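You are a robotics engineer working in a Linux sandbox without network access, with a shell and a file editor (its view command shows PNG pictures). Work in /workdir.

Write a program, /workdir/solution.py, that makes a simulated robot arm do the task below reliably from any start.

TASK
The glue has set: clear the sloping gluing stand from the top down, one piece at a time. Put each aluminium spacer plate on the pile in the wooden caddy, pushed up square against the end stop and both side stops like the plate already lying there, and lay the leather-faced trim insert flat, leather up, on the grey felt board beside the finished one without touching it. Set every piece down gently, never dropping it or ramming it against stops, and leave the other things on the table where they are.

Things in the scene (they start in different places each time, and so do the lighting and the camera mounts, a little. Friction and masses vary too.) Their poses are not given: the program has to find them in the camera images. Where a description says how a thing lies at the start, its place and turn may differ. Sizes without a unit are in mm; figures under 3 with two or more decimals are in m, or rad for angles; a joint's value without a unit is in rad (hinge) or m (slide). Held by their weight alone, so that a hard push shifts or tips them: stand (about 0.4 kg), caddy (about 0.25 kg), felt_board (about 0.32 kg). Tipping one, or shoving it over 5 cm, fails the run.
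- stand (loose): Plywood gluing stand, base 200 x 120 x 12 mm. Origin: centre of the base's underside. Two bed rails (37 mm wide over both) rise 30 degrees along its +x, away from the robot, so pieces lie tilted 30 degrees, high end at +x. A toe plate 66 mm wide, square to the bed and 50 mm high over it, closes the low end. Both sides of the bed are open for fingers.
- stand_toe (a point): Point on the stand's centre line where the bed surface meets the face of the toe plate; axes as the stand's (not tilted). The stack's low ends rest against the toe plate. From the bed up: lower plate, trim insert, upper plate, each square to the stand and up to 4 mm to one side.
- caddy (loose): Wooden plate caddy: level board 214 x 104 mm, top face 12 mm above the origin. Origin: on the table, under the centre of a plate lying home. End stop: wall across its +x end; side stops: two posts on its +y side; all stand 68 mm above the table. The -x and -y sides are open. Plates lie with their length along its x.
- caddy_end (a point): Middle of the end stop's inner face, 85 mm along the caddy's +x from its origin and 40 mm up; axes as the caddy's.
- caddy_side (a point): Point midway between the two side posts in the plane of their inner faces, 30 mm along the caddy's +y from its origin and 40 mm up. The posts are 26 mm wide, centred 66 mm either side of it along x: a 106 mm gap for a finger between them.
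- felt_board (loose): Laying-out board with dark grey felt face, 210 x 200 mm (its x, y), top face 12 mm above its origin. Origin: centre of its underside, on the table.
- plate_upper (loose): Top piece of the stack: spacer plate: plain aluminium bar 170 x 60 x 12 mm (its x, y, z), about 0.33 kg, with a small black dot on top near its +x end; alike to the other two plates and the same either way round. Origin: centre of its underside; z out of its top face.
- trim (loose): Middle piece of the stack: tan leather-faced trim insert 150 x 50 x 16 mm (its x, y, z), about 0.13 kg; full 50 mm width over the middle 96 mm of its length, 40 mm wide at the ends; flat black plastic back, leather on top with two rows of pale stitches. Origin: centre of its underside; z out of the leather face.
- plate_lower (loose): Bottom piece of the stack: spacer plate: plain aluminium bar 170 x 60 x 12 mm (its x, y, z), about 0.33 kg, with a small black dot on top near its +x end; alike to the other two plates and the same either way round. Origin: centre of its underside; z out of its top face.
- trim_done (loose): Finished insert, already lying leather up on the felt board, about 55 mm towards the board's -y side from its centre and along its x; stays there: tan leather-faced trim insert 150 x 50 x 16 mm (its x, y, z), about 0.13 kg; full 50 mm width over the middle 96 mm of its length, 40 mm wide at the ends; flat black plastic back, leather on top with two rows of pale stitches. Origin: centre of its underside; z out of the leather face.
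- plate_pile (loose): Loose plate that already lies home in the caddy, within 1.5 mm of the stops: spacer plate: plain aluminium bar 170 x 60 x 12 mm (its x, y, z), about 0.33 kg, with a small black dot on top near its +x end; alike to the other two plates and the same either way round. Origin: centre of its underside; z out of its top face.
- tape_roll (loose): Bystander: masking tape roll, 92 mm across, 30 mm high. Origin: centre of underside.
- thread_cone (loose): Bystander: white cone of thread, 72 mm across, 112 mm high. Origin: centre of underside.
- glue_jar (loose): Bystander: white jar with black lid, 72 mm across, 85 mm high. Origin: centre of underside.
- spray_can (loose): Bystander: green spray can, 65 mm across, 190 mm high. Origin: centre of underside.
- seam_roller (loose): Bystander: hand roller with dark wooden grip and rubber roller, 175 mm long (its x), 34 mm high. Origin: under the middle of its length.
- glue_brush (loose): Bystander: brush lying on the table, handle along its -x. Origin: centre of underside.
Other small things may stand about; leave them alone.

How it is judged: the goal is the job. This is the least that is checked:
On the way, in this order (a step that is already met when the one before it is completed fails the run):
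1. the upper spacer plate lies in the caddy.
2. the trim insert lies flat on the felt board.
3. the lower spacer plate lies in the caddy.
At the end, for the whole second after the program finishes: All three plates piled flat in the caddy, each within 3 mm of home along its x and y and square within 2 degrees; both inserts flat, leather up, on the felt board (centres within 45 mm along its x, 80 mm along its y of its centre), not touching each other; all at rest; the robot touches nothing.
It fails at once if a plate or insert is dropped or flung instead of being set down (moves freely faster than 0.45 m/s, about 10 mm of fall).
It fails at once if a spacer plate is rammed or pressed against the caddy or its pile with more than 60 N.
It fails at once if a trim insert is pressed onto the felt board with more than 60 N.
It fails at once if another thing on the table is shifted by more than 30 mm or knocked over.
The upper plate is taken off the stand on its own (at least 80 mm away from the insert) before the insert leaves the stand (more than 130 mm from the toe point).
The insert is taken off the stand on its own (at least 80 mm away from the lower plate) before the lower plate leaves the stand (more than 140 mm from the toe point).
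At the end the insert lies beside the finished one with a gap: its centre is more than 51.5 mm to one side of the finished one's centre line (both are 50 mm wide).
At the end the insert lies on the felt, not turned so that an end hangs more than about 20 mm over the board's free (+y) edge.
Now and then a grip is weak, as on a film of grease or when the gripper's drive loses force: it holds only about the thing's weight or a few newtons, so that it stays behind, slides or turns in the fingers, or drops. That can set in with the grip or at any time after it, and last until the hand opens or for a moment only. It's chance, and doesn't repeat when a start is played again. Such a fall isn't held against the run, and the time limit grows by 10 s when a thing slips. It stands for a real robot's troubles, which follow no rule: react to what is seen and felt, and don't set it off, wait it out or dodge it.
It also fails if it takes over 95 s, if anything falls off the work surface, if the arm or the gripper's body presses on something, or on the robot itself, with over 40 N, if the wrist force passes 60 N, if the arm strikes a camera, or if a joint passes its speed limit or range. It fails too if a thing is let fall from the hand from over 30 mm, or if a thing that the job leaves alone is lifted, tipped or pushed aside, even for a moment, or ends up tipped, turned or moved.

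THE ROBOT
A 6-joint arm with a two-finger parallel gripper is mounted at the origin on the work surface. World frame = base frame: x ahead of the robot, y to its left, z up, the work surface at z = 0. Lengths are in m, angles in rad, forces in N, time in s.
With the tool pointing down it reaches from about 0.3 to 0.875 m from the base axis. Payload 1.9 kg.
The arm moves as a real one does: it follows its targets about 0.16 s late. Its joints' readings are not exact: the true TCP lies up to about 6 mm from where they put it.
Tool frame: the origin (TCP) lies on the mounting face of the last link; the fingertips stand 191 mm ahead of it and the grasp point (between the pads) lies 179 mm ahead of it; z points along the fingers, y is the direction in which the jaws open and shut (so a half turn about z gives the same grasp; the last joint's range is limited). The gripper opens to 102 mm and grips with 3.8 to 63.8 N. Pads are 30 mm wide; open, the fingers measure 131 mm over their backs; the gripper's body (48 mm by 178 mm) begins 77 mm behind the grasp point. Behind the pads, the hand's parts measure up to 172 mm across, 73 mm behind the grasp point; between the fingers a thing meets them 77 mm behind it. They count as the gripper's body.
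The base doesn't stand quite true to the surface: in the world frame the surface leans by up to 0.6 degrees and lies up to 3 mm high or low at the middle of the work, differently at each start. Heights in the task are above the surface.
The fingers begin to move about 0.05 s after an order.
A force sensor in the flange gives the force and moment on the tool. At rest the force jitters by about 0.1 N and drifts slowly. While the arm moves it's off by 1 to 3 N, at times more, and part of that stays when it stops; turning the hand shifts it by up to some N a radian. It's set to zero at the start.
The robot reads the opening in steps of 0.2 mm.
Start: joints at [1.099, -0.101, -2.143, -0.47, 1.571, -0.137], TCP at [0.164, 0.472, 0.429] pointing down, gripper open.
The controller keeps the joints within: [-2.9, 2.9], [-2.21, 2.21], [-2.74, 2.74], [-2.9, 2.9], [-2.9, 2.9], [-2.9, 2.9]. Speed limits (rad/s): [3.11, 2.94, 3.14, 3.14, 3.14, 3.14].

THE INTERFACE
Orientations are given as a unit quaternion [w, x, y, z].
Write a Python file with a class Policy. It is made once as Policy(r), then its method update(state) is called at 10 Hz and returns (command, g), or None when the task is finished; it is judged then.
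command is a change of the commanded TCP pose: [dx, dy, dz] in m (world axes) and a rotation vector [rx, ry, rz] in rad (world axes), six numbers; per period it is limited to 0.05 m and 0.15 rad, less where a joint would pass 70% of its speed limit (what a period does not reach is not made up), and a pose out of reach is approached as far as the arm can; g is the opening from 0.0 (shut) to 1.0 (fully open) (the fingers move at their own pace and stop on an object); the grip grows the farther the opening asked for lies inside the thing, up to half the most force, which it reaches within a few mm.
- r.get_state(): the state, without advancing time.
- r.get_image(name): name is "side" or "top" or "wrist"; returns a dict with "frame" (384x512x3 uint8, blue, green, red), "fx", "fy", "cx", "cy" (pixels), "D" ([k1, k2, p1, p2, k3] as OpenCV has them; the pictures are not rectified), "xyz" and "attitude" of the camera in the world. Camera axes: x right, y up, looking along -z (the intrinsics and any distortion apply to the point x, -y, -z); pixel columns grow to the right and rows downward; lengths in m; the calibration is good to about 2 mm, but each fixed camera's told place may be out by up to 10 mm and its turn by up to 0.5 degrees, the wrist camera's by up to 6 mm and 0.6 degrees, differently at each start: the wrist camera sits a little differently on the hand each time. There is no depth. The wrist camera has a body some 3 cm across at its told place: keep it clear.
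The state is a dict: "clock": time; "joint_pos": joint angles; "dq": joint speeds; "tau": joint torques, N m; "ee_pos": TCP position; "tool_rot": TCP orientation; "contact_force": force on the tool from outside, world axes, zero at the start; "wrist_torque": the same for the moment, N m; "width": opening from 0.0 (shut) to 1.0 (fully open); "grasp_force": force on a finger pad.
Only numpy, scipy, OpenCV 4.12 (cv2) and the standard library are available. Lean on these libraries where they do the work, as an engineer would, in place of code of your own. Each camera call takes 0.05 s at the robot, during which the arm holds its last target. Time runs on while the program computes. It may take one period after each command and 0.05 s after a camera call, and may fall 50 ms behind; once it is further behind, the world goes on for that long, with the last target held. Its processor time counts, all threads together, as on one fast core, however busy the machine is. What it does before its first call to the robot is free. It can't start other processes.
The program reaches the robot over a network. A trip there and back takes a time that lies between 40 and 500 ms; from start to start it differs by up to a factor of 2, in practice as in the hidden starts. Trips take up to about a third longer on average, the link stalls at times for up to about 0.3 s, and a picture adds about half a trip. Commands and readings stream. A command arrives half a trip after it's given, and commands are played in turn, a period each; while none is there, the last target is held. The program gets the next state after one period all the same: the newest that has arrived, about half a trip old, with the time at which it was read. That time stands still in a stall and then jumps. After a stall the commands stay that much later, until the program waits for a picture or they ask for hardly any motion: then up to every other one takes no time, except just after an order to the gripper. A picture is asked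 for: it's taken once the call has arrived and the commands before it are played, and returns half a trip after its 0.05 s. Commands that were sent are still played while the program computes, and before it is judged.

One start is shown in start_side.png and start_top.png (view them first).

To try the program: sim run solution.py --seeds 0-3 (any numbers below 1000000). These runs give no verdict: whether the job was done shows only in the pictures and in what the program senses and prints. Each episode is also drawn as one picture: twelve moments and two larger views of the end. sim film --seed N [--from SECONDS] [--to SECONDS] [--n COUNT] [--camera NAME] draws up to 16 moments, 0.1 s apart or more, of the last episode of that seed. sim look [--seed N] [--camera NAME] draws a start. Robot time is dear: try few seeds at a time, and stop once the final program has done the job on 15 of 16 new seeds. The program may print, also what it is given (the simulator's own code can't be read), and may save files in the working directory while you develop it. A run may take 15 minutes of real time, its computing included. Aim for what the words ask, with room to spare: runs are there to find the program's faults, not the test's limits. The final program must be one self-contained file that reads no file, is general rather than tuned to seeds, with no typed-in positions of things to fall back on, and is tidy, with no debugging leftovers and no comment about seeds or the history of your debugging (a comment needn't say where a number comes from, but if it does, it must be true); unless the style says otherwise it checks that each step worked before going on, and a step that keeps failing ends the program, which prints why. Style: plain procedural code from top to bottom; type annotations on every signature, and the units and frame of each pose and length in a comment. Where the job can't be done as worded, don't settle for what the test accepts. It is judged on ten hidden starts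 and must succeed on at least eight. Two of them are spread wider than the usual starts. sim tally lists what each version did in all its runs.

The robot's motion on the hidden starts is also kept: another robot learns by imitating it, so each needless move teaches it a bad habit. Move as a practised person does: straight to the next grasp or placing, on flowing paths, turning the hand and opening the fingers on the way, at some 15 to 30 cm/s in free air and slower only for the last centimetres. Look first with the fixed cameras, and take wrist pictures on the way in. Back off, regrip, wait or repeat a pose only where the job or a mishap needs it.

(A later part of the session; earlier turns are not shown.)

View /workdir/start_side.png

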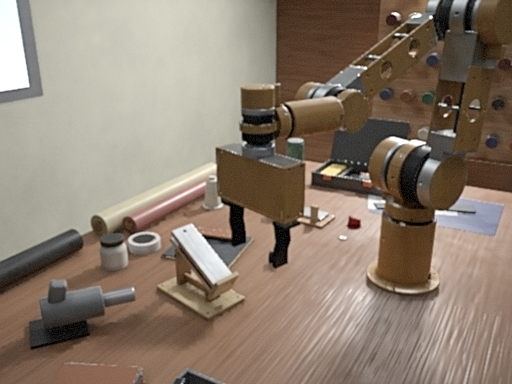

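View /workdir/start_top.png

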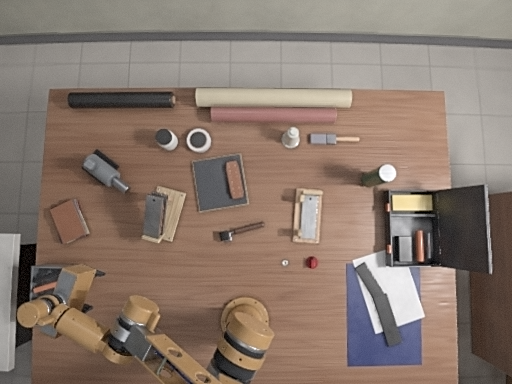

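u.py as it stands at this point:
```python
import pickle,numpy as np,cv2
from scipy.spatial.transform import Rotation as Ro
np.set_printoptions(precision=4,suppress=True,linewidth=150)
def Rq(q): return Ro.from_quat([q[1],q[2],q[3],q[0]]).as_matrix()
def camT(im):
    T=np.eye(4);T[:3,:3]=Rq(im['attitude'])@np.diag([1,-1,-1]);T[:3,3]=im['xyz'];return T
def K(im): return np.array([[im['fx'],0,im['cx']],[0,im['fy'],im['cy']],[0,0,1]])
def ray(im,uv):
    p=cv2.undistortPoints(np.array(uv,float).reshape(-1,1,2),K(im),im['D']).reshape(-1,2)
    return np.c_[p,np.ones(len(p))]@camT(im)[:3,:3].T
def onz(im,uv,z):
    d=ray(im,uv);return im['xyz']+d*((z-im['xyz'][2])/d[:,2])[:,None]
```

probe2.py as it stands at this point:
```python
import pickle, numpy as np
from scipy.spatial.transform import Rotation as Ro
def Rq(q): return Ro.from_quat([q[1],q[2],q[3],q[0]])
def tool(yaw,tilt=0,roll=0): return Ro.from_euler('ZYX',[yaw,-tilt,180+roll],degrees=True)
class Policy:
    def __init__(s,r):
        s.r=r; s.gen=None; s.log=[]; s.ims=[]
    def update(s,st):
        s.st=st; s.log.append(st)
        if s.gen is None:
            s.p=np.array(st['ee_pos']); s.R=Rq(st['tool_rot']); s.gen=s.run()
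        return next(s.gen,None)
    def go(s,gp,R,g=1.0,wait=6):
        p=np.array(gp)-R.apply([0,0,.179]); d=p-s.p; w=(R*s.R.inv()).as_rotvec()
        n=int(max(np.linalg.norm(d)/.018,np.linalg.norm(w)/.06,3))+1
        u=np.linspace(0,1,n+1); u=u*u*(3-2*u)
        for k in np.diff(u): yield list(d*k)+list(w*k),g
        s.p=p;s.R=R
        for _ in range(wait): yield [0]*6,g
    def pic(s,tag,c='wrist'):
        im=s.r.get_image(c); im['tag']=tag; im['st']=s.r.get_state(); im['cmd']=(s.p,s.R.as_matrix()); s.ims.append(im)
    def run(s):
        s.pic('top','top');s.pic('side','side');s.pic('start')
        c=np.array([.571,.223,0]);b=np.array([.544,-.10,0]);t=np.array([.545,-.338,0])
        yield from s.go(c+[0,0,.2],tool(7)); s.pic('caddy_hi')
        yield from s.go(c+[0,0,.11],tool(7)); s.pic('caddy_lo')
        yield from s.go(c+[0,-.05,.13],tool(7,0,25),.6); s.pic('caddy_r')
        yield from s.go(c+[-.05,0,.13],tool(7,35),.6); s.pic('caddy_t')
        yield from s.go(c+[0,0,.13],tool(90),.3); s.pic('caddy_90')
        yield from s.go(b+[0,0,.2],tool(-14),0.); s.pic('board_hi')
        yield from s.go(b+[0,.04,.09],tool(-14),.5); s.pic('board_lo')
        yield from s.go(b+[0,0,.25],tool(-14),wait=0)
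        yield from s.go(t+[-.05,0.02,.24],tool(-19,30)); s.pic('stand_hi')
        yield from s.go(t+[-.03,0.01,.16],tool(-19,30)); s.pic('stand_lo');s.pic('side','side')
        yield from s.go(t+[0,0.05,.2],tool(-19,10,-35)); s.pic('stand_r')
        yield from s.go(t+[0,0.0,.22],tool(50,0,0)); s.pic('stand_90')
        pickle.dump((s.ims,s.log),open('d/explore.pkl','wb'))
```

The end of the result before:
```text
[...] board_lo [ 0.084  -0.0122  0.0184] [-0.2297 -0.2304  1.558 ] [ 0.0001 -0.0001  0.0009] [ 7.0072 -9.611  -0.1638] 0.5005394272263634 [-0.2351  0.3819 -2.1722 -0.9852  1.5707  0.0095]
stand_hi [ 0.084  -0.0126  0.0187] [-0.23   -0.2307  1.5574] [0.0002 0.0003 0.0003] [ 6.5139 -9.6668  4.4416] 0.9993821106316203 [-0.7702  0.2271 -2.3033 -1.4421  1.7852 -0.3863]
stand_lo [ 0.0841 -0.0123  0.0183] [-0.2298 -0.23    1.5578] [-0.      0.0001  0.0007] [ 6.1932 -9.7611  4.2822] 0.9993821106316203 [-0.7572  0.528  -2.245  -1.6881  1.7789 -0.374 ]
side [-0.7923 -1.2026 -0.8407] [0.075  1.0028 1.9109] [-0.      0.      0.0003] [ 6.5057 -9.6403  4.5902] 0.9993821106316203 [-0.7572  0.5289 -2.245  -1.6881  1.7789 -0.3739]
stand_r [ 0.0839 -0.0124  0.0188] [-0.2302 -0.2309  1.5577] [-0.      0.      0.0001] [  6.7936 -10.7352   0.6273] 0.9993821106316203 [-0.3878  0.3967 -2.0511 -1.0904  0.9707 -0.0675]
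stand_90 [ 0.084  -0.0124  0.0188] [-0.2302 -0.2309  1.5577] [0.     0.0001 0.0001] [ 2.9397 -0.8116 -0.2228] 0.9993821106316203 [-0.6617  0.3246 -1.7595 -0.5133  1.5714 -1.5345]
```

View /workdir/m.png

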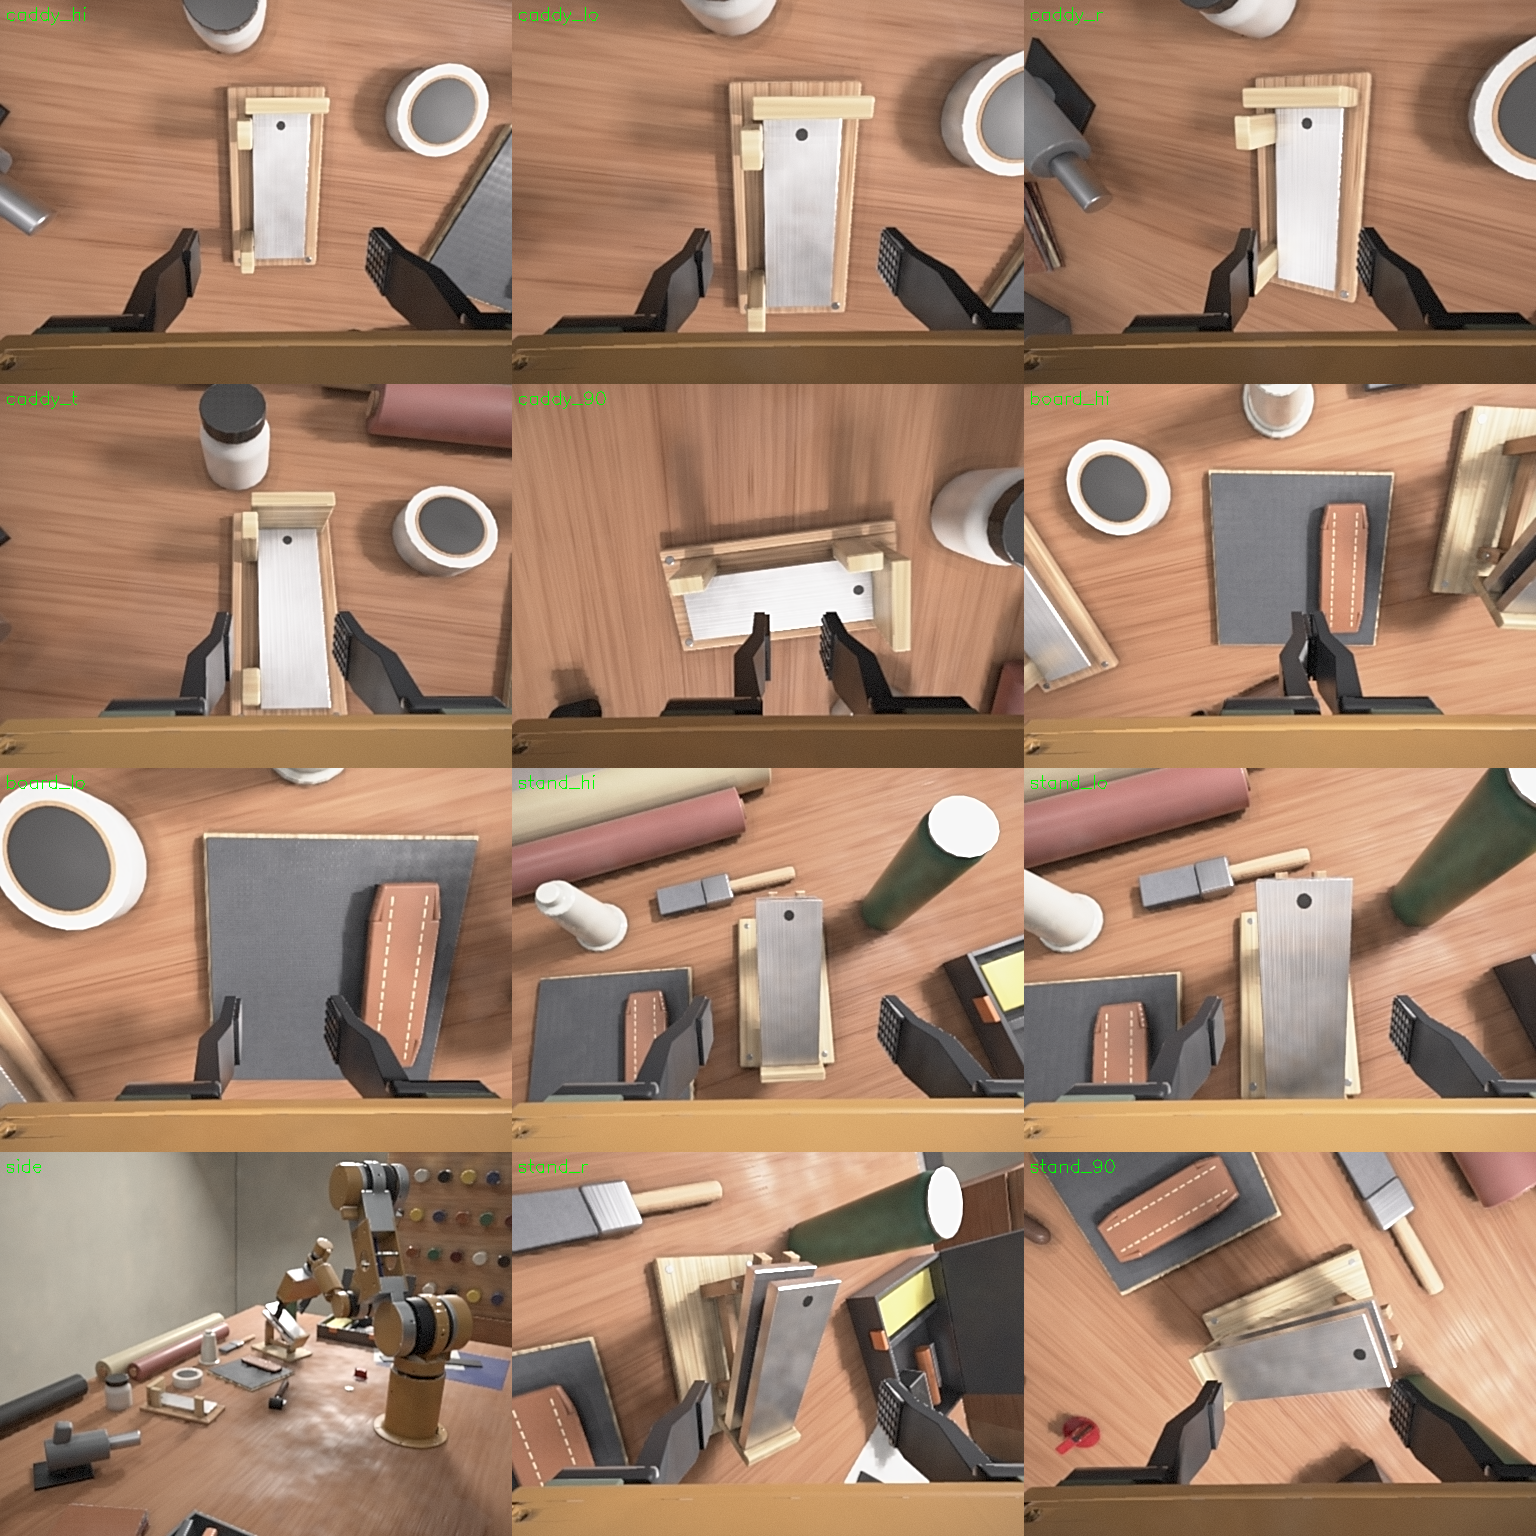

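```bash
cd /workdir; cat >> u.py <<'E'
def crop(f,x0,y0,x1,y1,s=5,grid=10):
    c=cv2.resize(f[y0:y1,x0:x1],None,fx=s,fy=s,interpolation=cv2.INTER_CUBIC)
    if grid:
        for x in range(-(-x0//grid)*grid,x1,grid):
            X=int((x-x0+.5)*s);cv2.line(c,(X,0),(X,8),(0,255,0));cv2.putText(c,str(x),(X-10,20),0,.35,(0,255,0))
            for y in range(-(-y0//grid)*grid,y1,grid): cv2.circle(c,(X,int((y-y0+.5)*s)),1,(0,255,0),-1)
        for y in range(-(-y0//grid)*grid,y1,grid):
            Y=int((y-y0+.5)*s);cv2.putText(c,str(y),(0,Y+4),0,.35,(0,255,0))
    return c
def tile(F,n):
    h=max(f.shape[0] for f in F);w=max(f.shape[1] for f in F)
    F=[np.pad(f,((0,h-f.shape[0]),(0,w-f.shape[1]),(0,0))) for f in F]
    while len(F)%n:F.append(F[0]*0)
    return np.vstack([np.hstack(F[i:i+n]) for i in range(0,len(F),n)])
E
python3 -c "
from u import *
I,L=pickle.load(open('d/explore.pkl','rb'));D={i['tag']:i for i in I}
cv2.imwrite('m.png',tile([crop(D['caddy_lo']['frame'],205,70,375,340,4),crop(D['caddy_r']['frame'],195,60,365,330,4)],2))
g=lambda f:(255*(f/255.)**.6).astype(np.uint8)
cv2.imwrite('m2.png',tile([crop(g(D[t]['frame']),120,215,440,345,5) for t in ('stand_hi','caddy_lo')],1))
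"
```

View /workdir/m.png

View /workdir/m2.png

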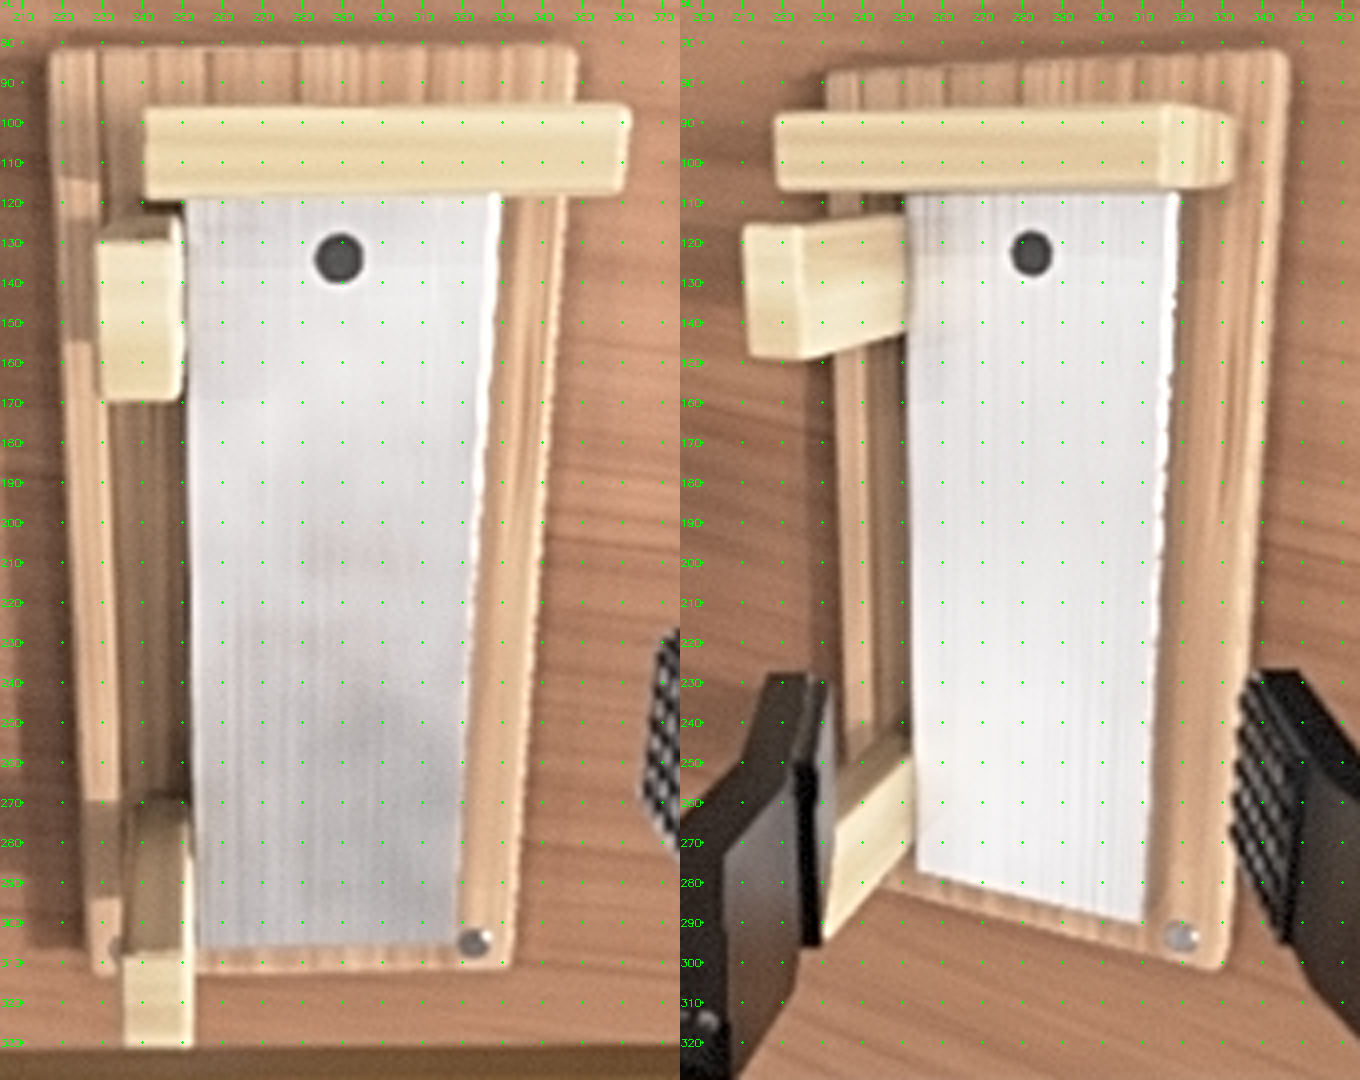

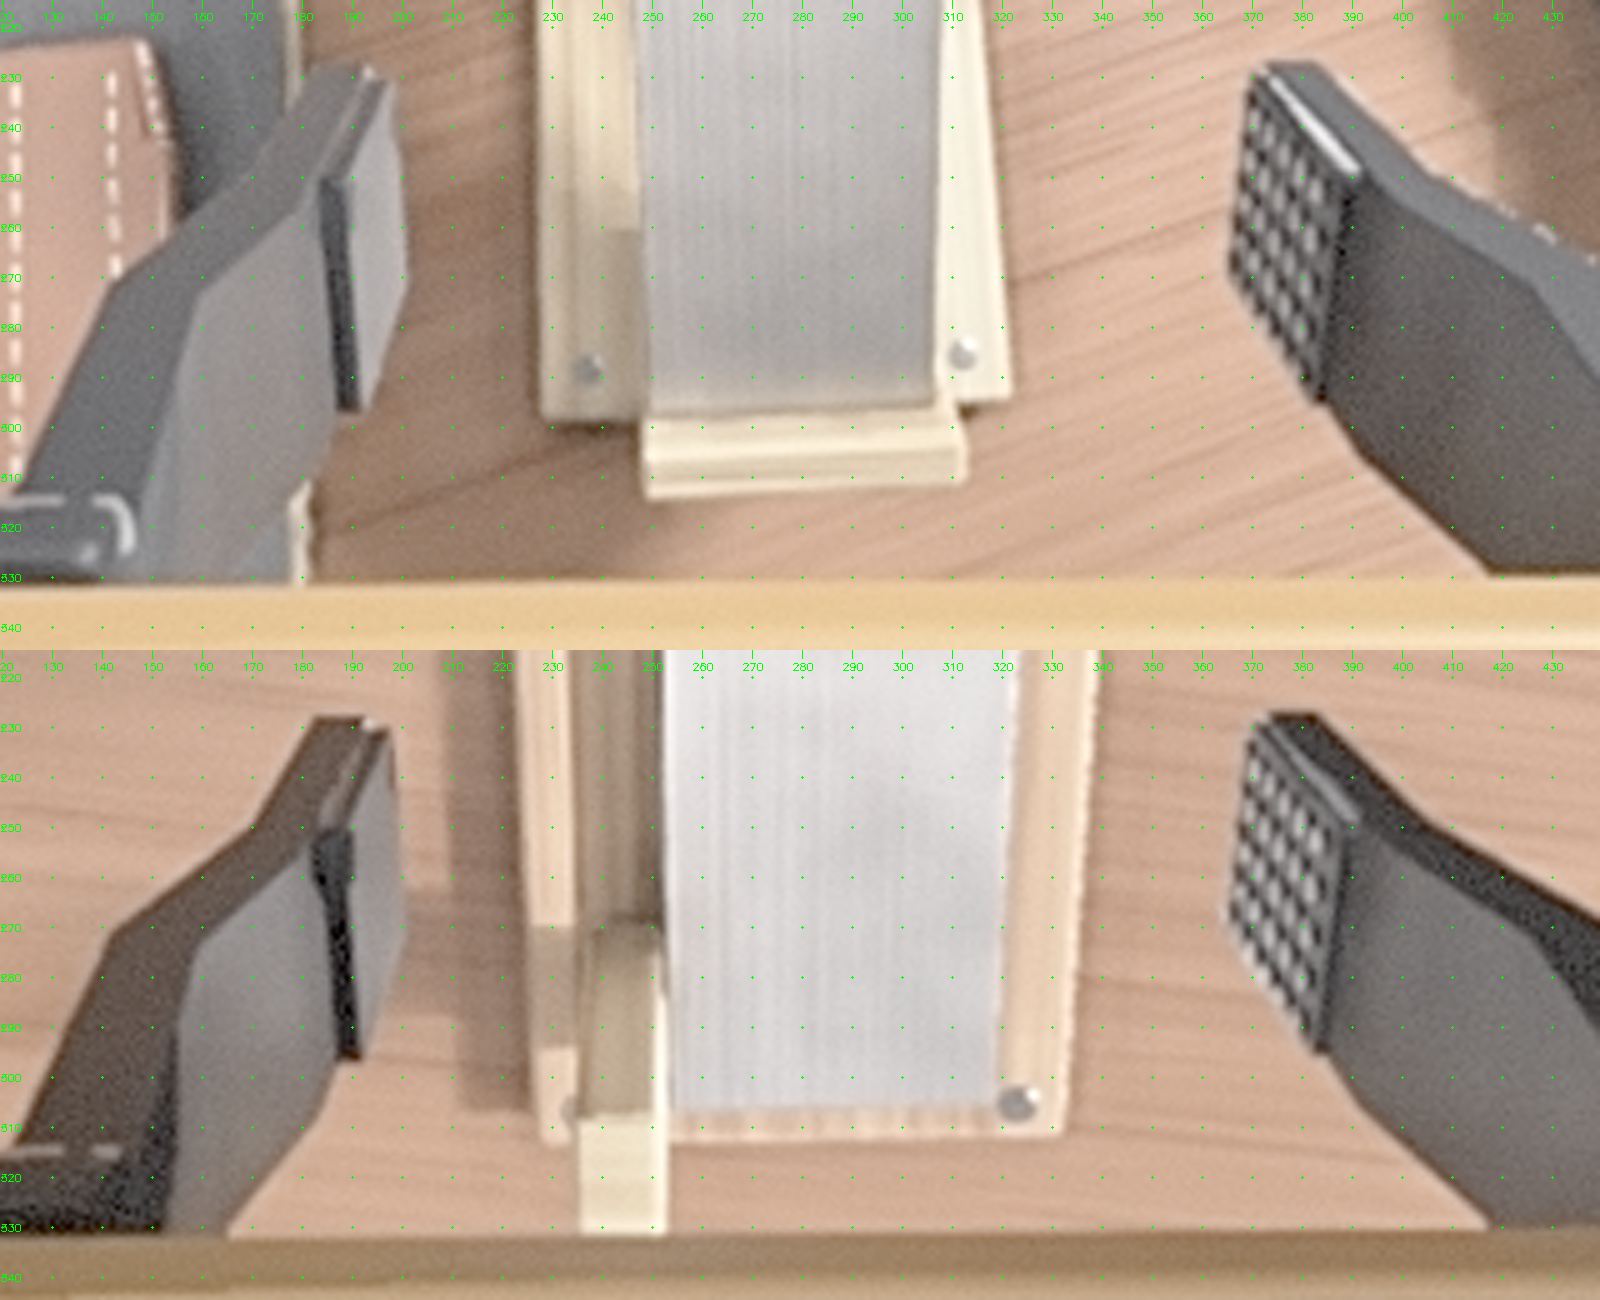

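```bash
cd /workdir; mkdir -p looks; for s in $(seq 0 39); do f=$(sim look --seed $s --camera top | cut -d' ' -f2); mv $f looks/top_$s.png; done; for s in $(seq 0 19); do f=$(sim look --seed $s --camera wrist | cut -d' ' -f2); mv $f looks/wrist_$s.png; done; python3 -c "
from u import *
cv2.imwrite('m.png',tile([cv2.imread(f'looks/top_{i}.png')[90:290,70:440] for i in range(6,38)],4))
cv2.imwrite('m2.png',tile([cv2.imread(f'looks/wrist_{i}.png')[170:370,60:470] for i in range(0,20)],4))
"
```

View /workdir/m.png

View /workdir/m2.png

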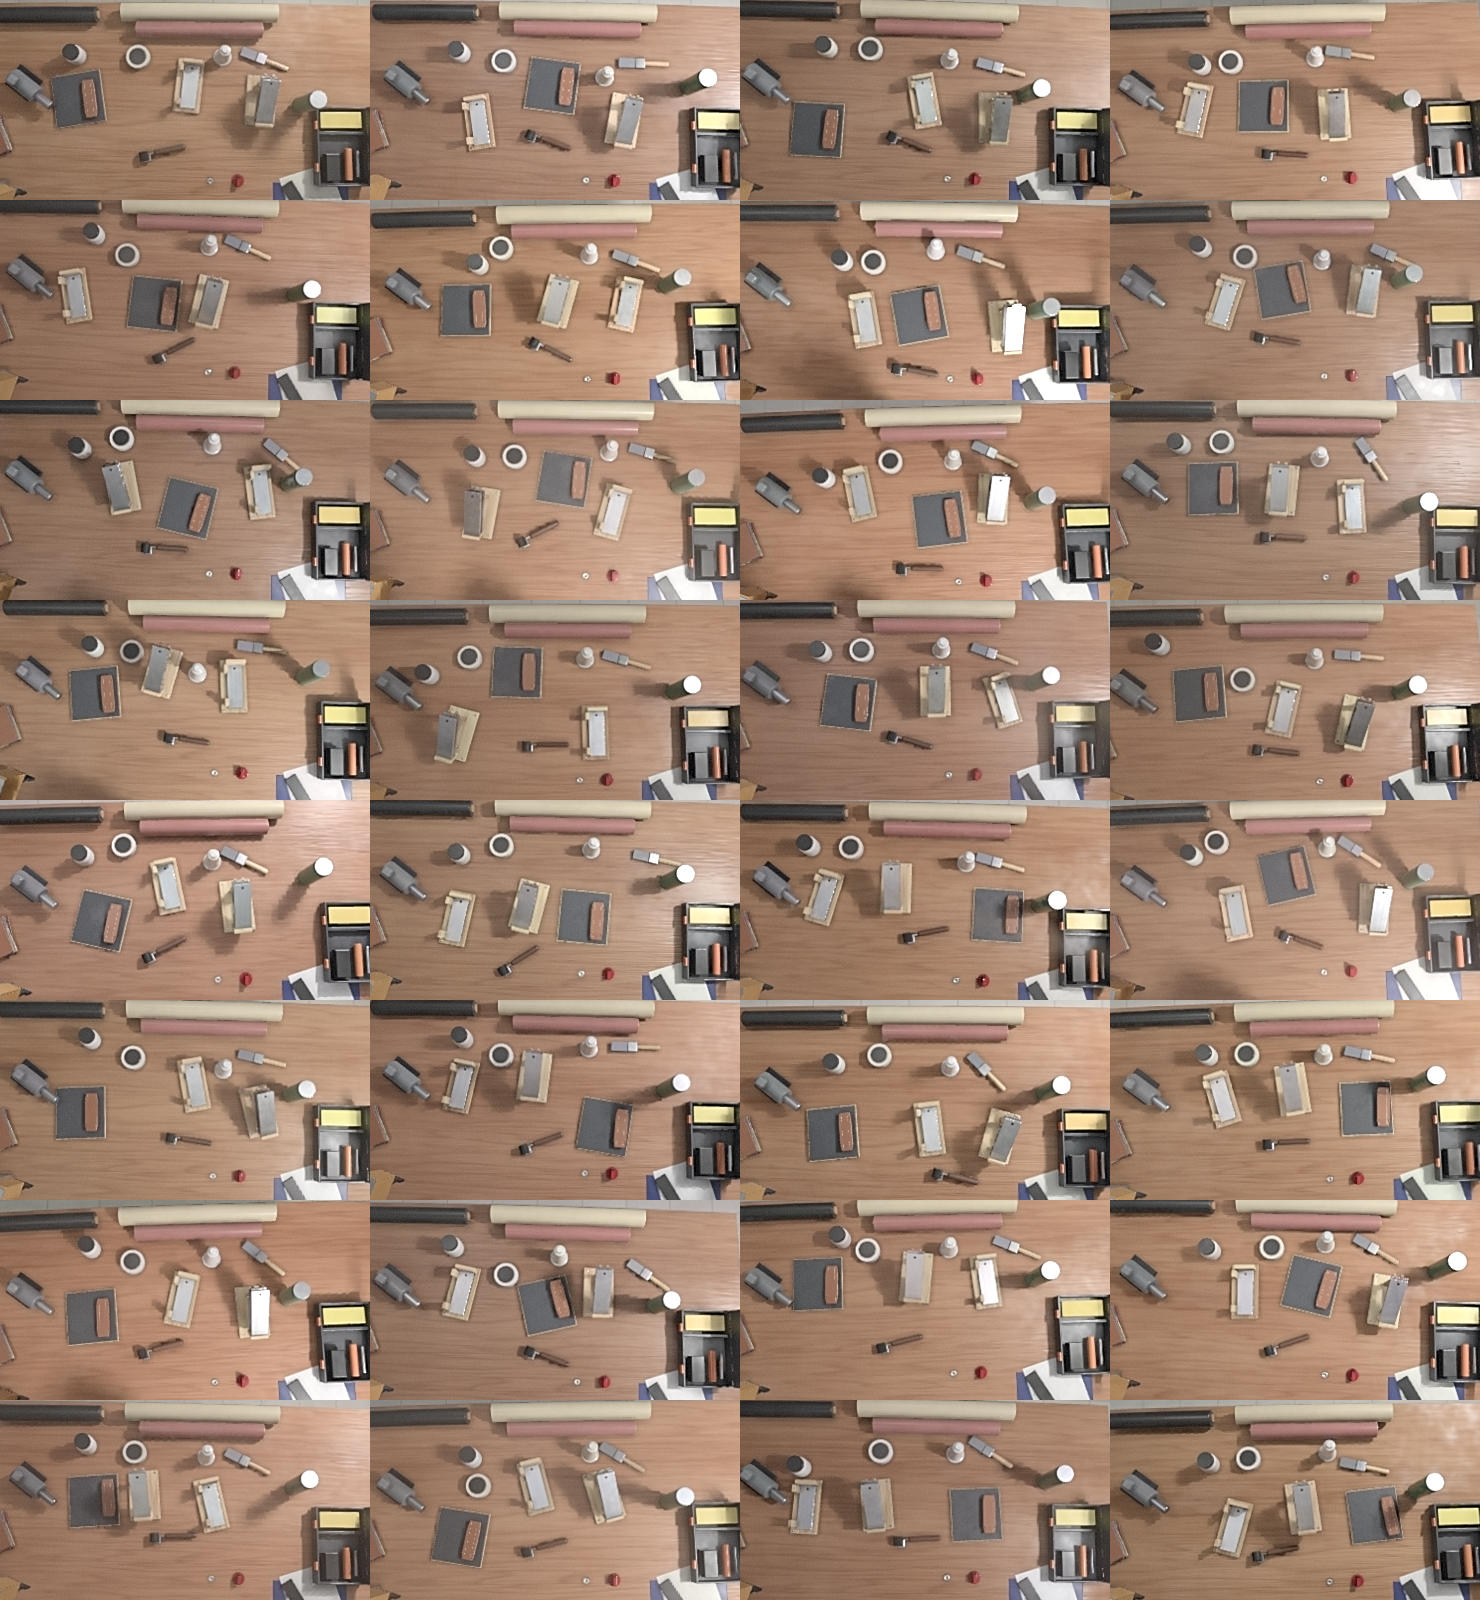

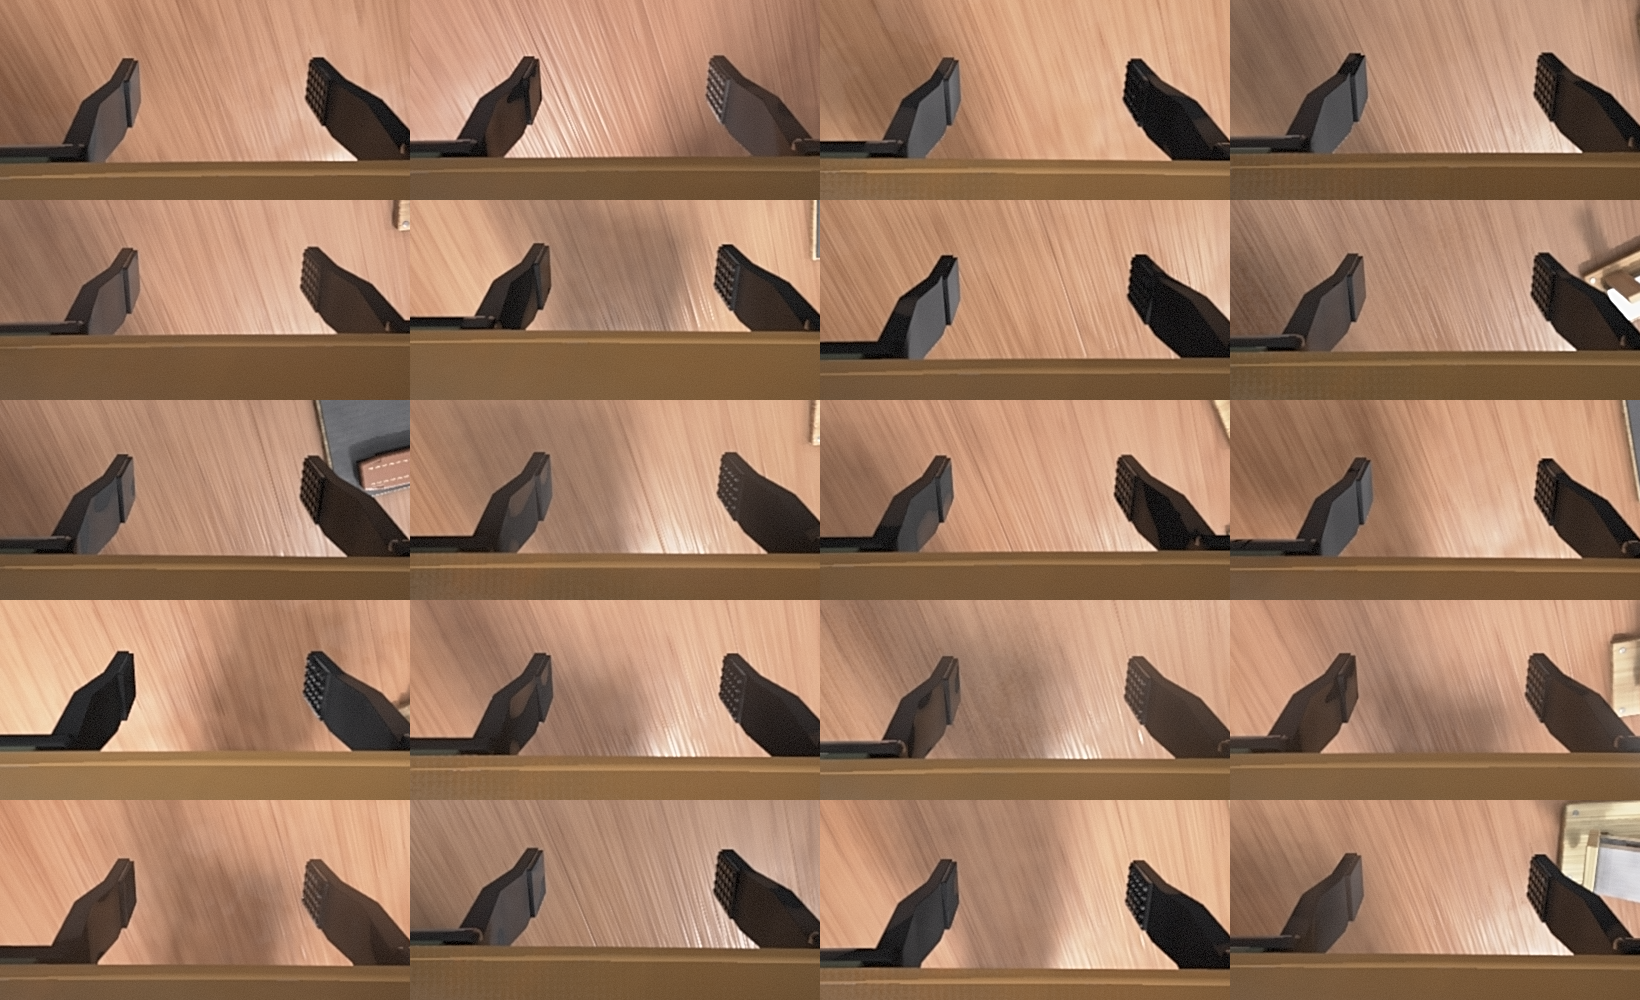

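```bash
cd /workdir; python3 -c "
from u import *
I,L=pickle.load(open('d/explore.pkl','rb'));D={i['tag']:i for i in I}
cv2.imwrite('m.png',tile([crop(D['stand_hi']['frame'],205,115,345,325,4),crop(D['stand_r']['frame'],130,90,340,320,4),crop(D['stand_90']['frame'],155,90,395,270,3),crop(D['board_lo']['frame'],340,100,460,310,4)],2))
im=D['caddy_lo']
P=np.array([[85,30,24],[85,-30,24],[-85,30,24],[-85,-30,24],[79,30,68],[53,30,68],[-53,30,68]])/1e3
uv=np.array([[251,119.3],[329.7,117.5],[253.5,306.7],[318.7,305.5],[250.5,129],[250.5,169.5],[253,307.5]])
ok,r,t=cv2.solvePnP(P,uv,K(im),im['D'],flags=cv2.SOLVEPNP_SQPNP);r,t=cv2.solvePnPRefineLM(P,uv,K(im),im['D'],r,t)
print(cv2.projectPoints(P,r,t,K(im),im['D'])[0][:,0]-uv)
R=cv2.Rodrigues(r)[0];o=-R.T@t[:,0]
def bp(uv,z):
    p=cv2.undistortPoints(np.array(uv,float).reshape(-1,1,2),K(im),im['D']).reshape(-1,2);d=np.c_[p,np.ones(len(p))]@R
    return (o+d*((z-o[2])/d[:,2])[:,None])*1e3
print(bp([[240.5,96.5],[362.5,95],[360,117.5],[241,119],[228.5,129.5],[229.5,170],[235,308]],.068))
print(bp([[216.5,82],[349,80.5],[332.5,311.5],[227,313]],.012),bp([[289,134],[295.3,134]],.024))
T=np.eye(4);T[:3,:3]=R;T[:3,3]=t[:,0];print(camT(im)@T)
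"
```

View /workdir/m.png

```text
[[ 0.4753 -1.3544]
 [-0.931  -0.1458]
 [ 0.3441  0.0881]
 [-0.0838  0.7569]
 [-0.0902  0.8374]
 [ 0.4569  0.1706]
 [-0.1823 -0.4108]]
[[ 99.4077  35.8884  68.    ]
 [ 99.7231 -40.1147  68.    ]
 [ 86.1415 -39.729   68.    ]
 [ 85.7945  35.8859  68.    ]
 [ 79.305   44.0487  68.    ]
 [ 52.8848  44.2751  68.    ]
 [-53.6485  43.5225  68.    ]]
[[ 112.2772   57.4316   12.    ]
 [ 112.6673  -47.0829   12.    ]
 [ -99.8278  -46.589    12.    ]
 [-100.5188   56.517    12.    ]] [[72.525   0.6061 24.    ]
 [72.4873 -4.3577 24.    ]]
[[ 0.9915 -0.1289  0.0196  0.559 ]
 [ 0.129   0.9916 -0.0036  0.209 ]
 [-0.0189  0.0061  0.9998  0.0065]
 [ 0.      0.      0.      1.    ]]
```

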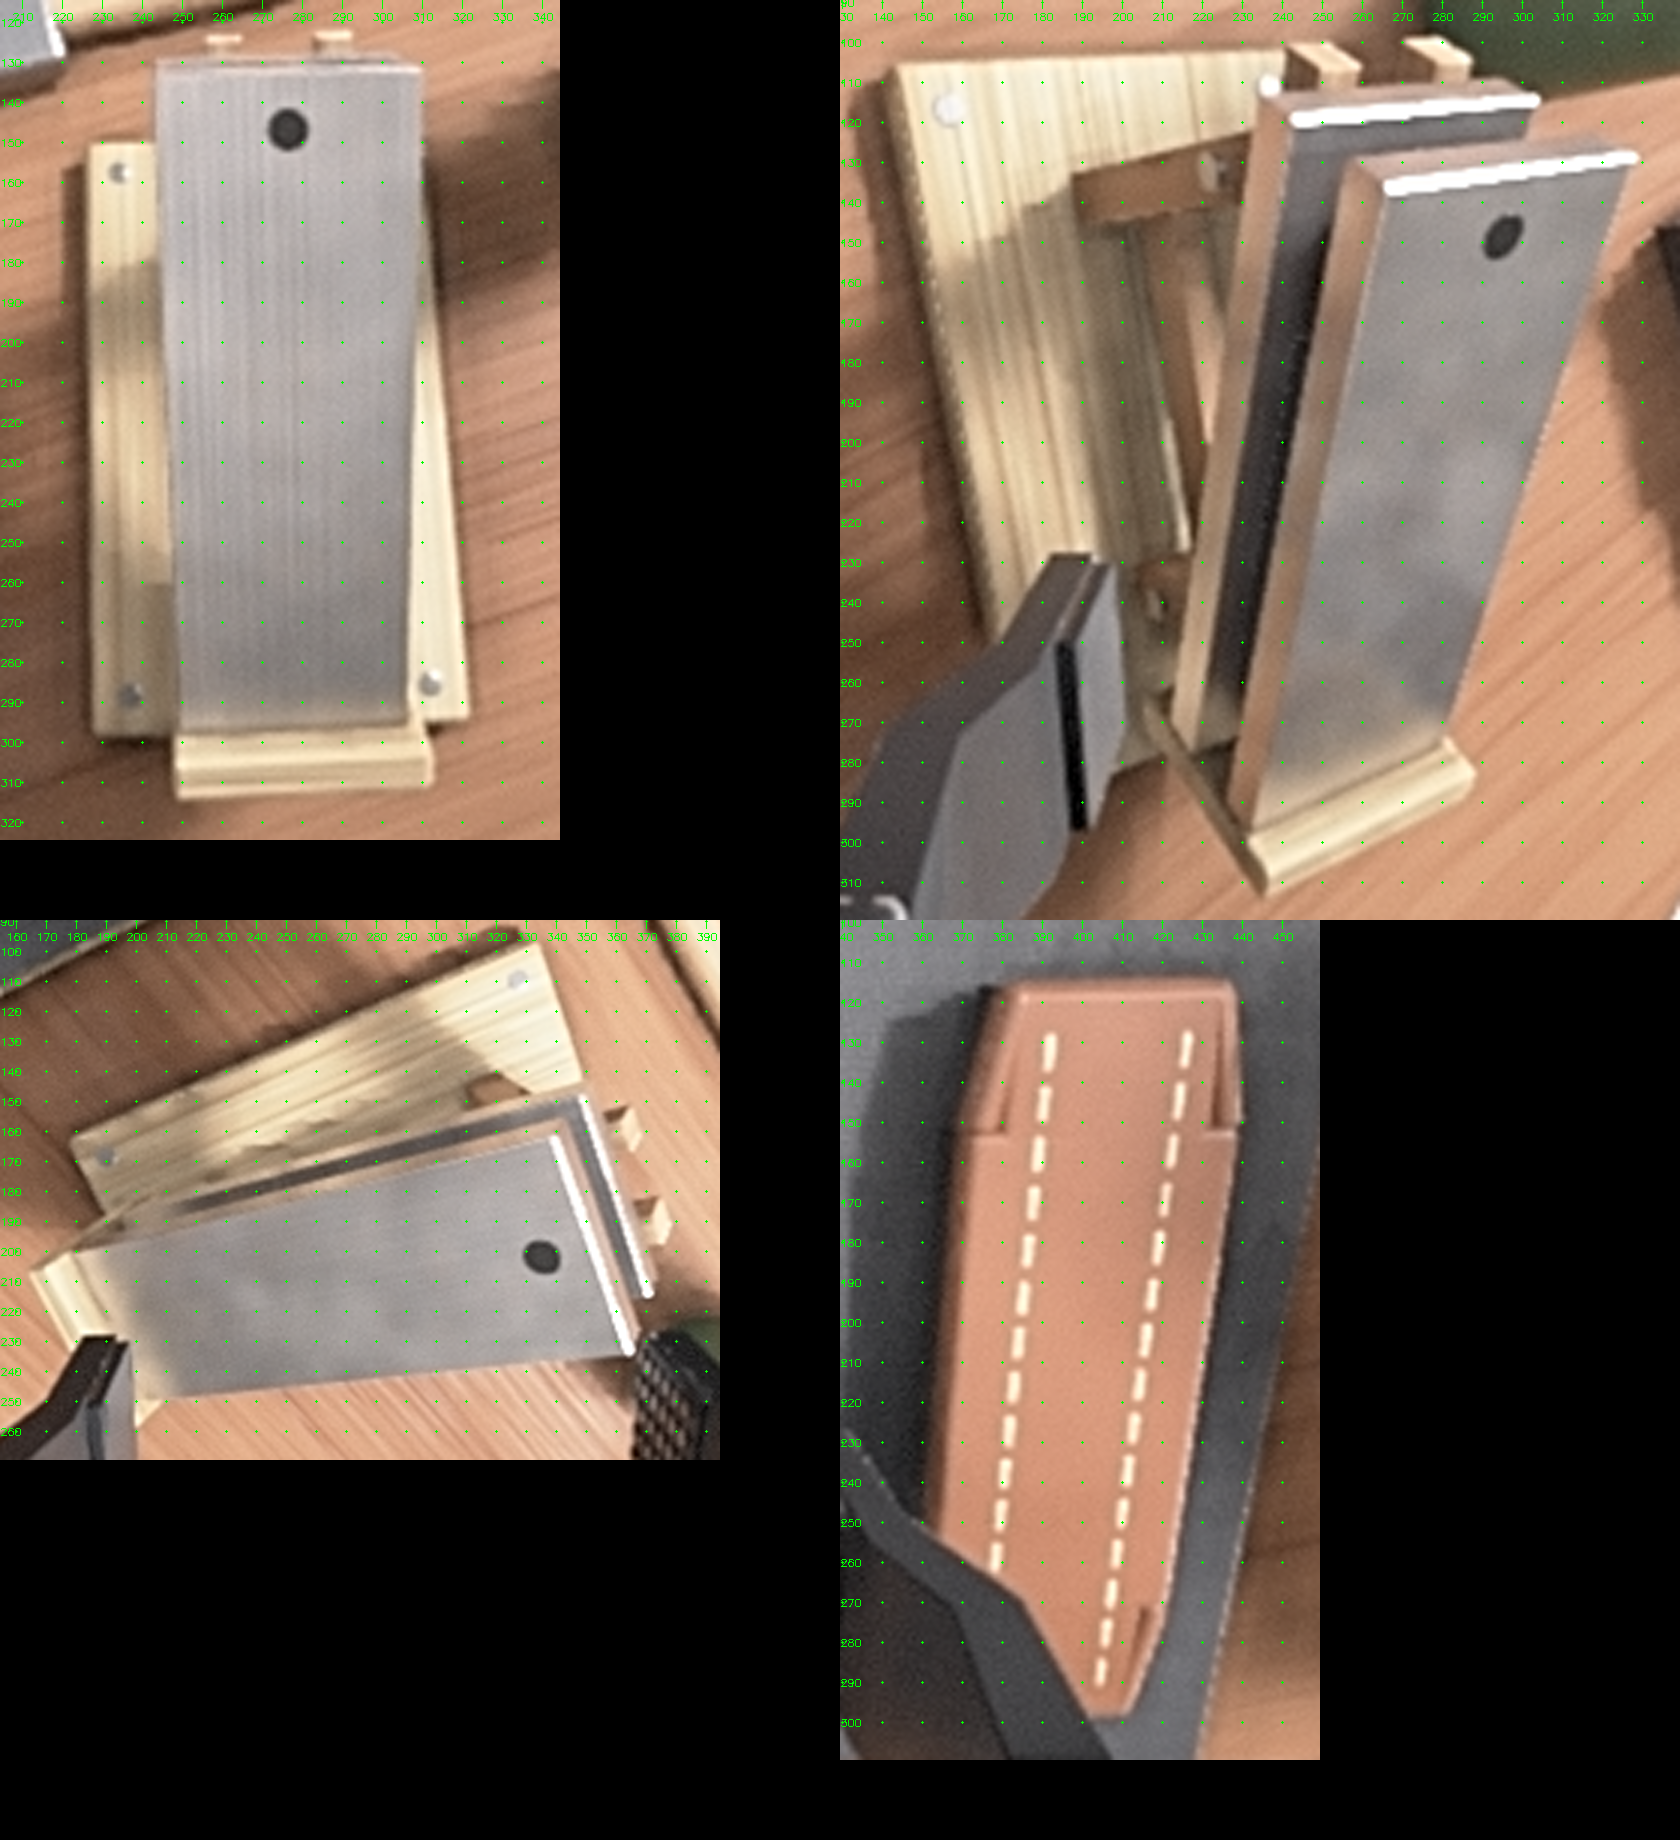

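```bash
cd /workdir; cat > g1.py <<'E'
from u import *
from scipy.optimize import least_squares
I,L=pickle.load(open('d/explore.pkl','rb'));D={i['tag']:i for i in I}
im=D['caddy_lo']
st=im['st'];T=np.eye(4);T[:3,:3]=Rq(st['tool_rot']);T[:3,3]=st['ee_pos'];X=np.linalg.inv(T)@camT(im)
def proj(P,X):
    Xi=np.linalg.inv(X);return cv2.projectPoints(P@Xi[:3,:3].T+Xi[:3,3],np.zeros(3),np.zeros(3),K(im),im['D'])[0][:,0]
l=np.array([(182.5,227.7),(192.5,227.7),(197.5,230.3),(201,270.5),(191.5,297),(170,249),(183,307),(159,272),(189,251)])
r=np.array([(383,226.7),(373,226.7),(369,229.7),(365.5,270),(383,295.3),(405,248.5),(391,305.5),(426,271),(388,250.5)])
def f(p):
    Y=X.copy();Y[1,3]+=p[0];Y[:3,:3]=Ro.from_rotvec([0,0,p[1]]).as_matrix()@Y[:3,:3];P=p[2:].reshape(-1,3)
    return np.r_[(proj(P,Y)-r).ravel(),(proj(P*[1,-1,1],Y)-l).ravel()]
s=least_squares(f,np.r_[0,0,np.tile([0,.05,.18],len(l))]);print(s.x[:2],s.x[2:].reshape(-1,3)*1e3,np.abs(s.fun).max())
# stand
im=D['stand_hi']
def g(p,show=False):
    Y=np.eye(4);Y[:3,:3]=Ro.from_rotvec(p[:3]).as_matrix();Y[:3,3]=p[3:6]
    out=[]
    for tag,B,uv in obs:
        i=D[tag];C=camT(i)@Dx(p[12:18]);W=np.linalg.inv(C)@Y
        P=B(p);out.append((cv2.projectPoints(P@W[:3,:3].T+W[:3,3],np.zeros(3),np.zeros(3),K(i),i['D'])[0][:,0]-np.array(uv)).ravel())
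    return np.r_[np.concatenate(out),p[12:15]/.01,p[15:18]/.005]
def Dx(q):
    Y=np.eye(4);Y[:3,:3]=Ro.from_rotvec(q[:3]).as_matrix();Y[:3,3]=q[3:6];return Y
Rb=Ro.from_euler('y',-30,degrees=True).as_matrix()
def bed(p,P): return np.array(P,float)/1e3@Rb.T+[p[6],0,p[7]]
base=lambda P:np.array(P,float)/1e3
obs=[('stand_hi',lambda p:np.r_[base([[100,60,12],[-100,60,12],[-100,-60,12]]),bed(p,[[170,30+p[8],40],[170,-30+p[8],40],[0,30+p[8],40],[-p[9],33,50],[-p[9],-33,50],[p[10],p[8],40]])],[(226.5,150.3),(227.7,298.5),(322.3,294.3),(243.5,132),(310,131),(249,298),(248.5,314.5),(313,310.7),(276.4,146.7)]),
('stand_r',lambda p:np.r_[base([[100,60,12]]),bed(p,[[170,30+p[8],40],[170,-30+p[8],40],[-p[9],33,50],[-p[9],-33,50],[p[10],p[8],40]])],[(143.5,105.5),(265.5,135.5),(329,127.5),(236.5,313),(288.5,283),(295.3,148.7)]),
('stand_90',lambda p:np.r_[base([[100,60,12],[-100,60,12]]),bed(p,[[170,30+p[8],40],[170,-30+p[8],40],[-p[9],33,50],[p[10],p[8],40]])],[(334,96),(177.5,162.5),(340,161.5),(366,234.5),(164.5,206.5),(335,202)])]
s=least_squares(g,np.r_[0,0,-.33,.54,-.33,0,-.07,.03,0,10,157,0,np.zeros(6)],x_scale='jac');print(s.x,s.fun)
E
python3 g1.py
```

```text
[0.0055 0.0065] [[ 48.0215  29.6723 101.8624]
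 [ 48.0712  26.681  101.7402]
 [ 48.0481  24.8187  99.7591]
 [ 36.4495  24.0229  97.1438]
 [ 36.839   24.0489  84.3634]
 [ 48.8154  29.041   86.6816]
 [ 33.7893  26.442   84.4672]
 [ 49.3803  28.1244  75.3383]
 [ 49.6502  23.6945  84.029 ]] 0.47643707802444624
[     0.0177      0.0019     -0.281       0.5473     -0.34        0.0019     -0.0728      0.0512      3.0423     10.8034    156.3393 -32843.9453
     -0.0029      0.0023     -0.0128     -0.002      -0.0054      0.0007] [-0.1967  0.0324  0.5204 -0.1028 -0.2543  0.2582 -0.5701  0.2268  0.5809 -0.4731 -0.2598 -0.2309  0.6617 -1.5276  0.4845 -0.4425  0.5102  0.1496
 -0.1799 -0.271   0.5437  0.0369 -0.2868 -0.1481 -0.2899 -0.5605 -0.6185  3.3007 -0.2456 -0.2319 -0.2767 -0.6854  0.0741  0.8023 -0.1787 -0.3752
 -0.4241 -0.0263  0.3376  0.426   0.0067  0.1968 -0.2907  0.2341 -1.2822 -0.4061 -1.0763  0.1493]
```

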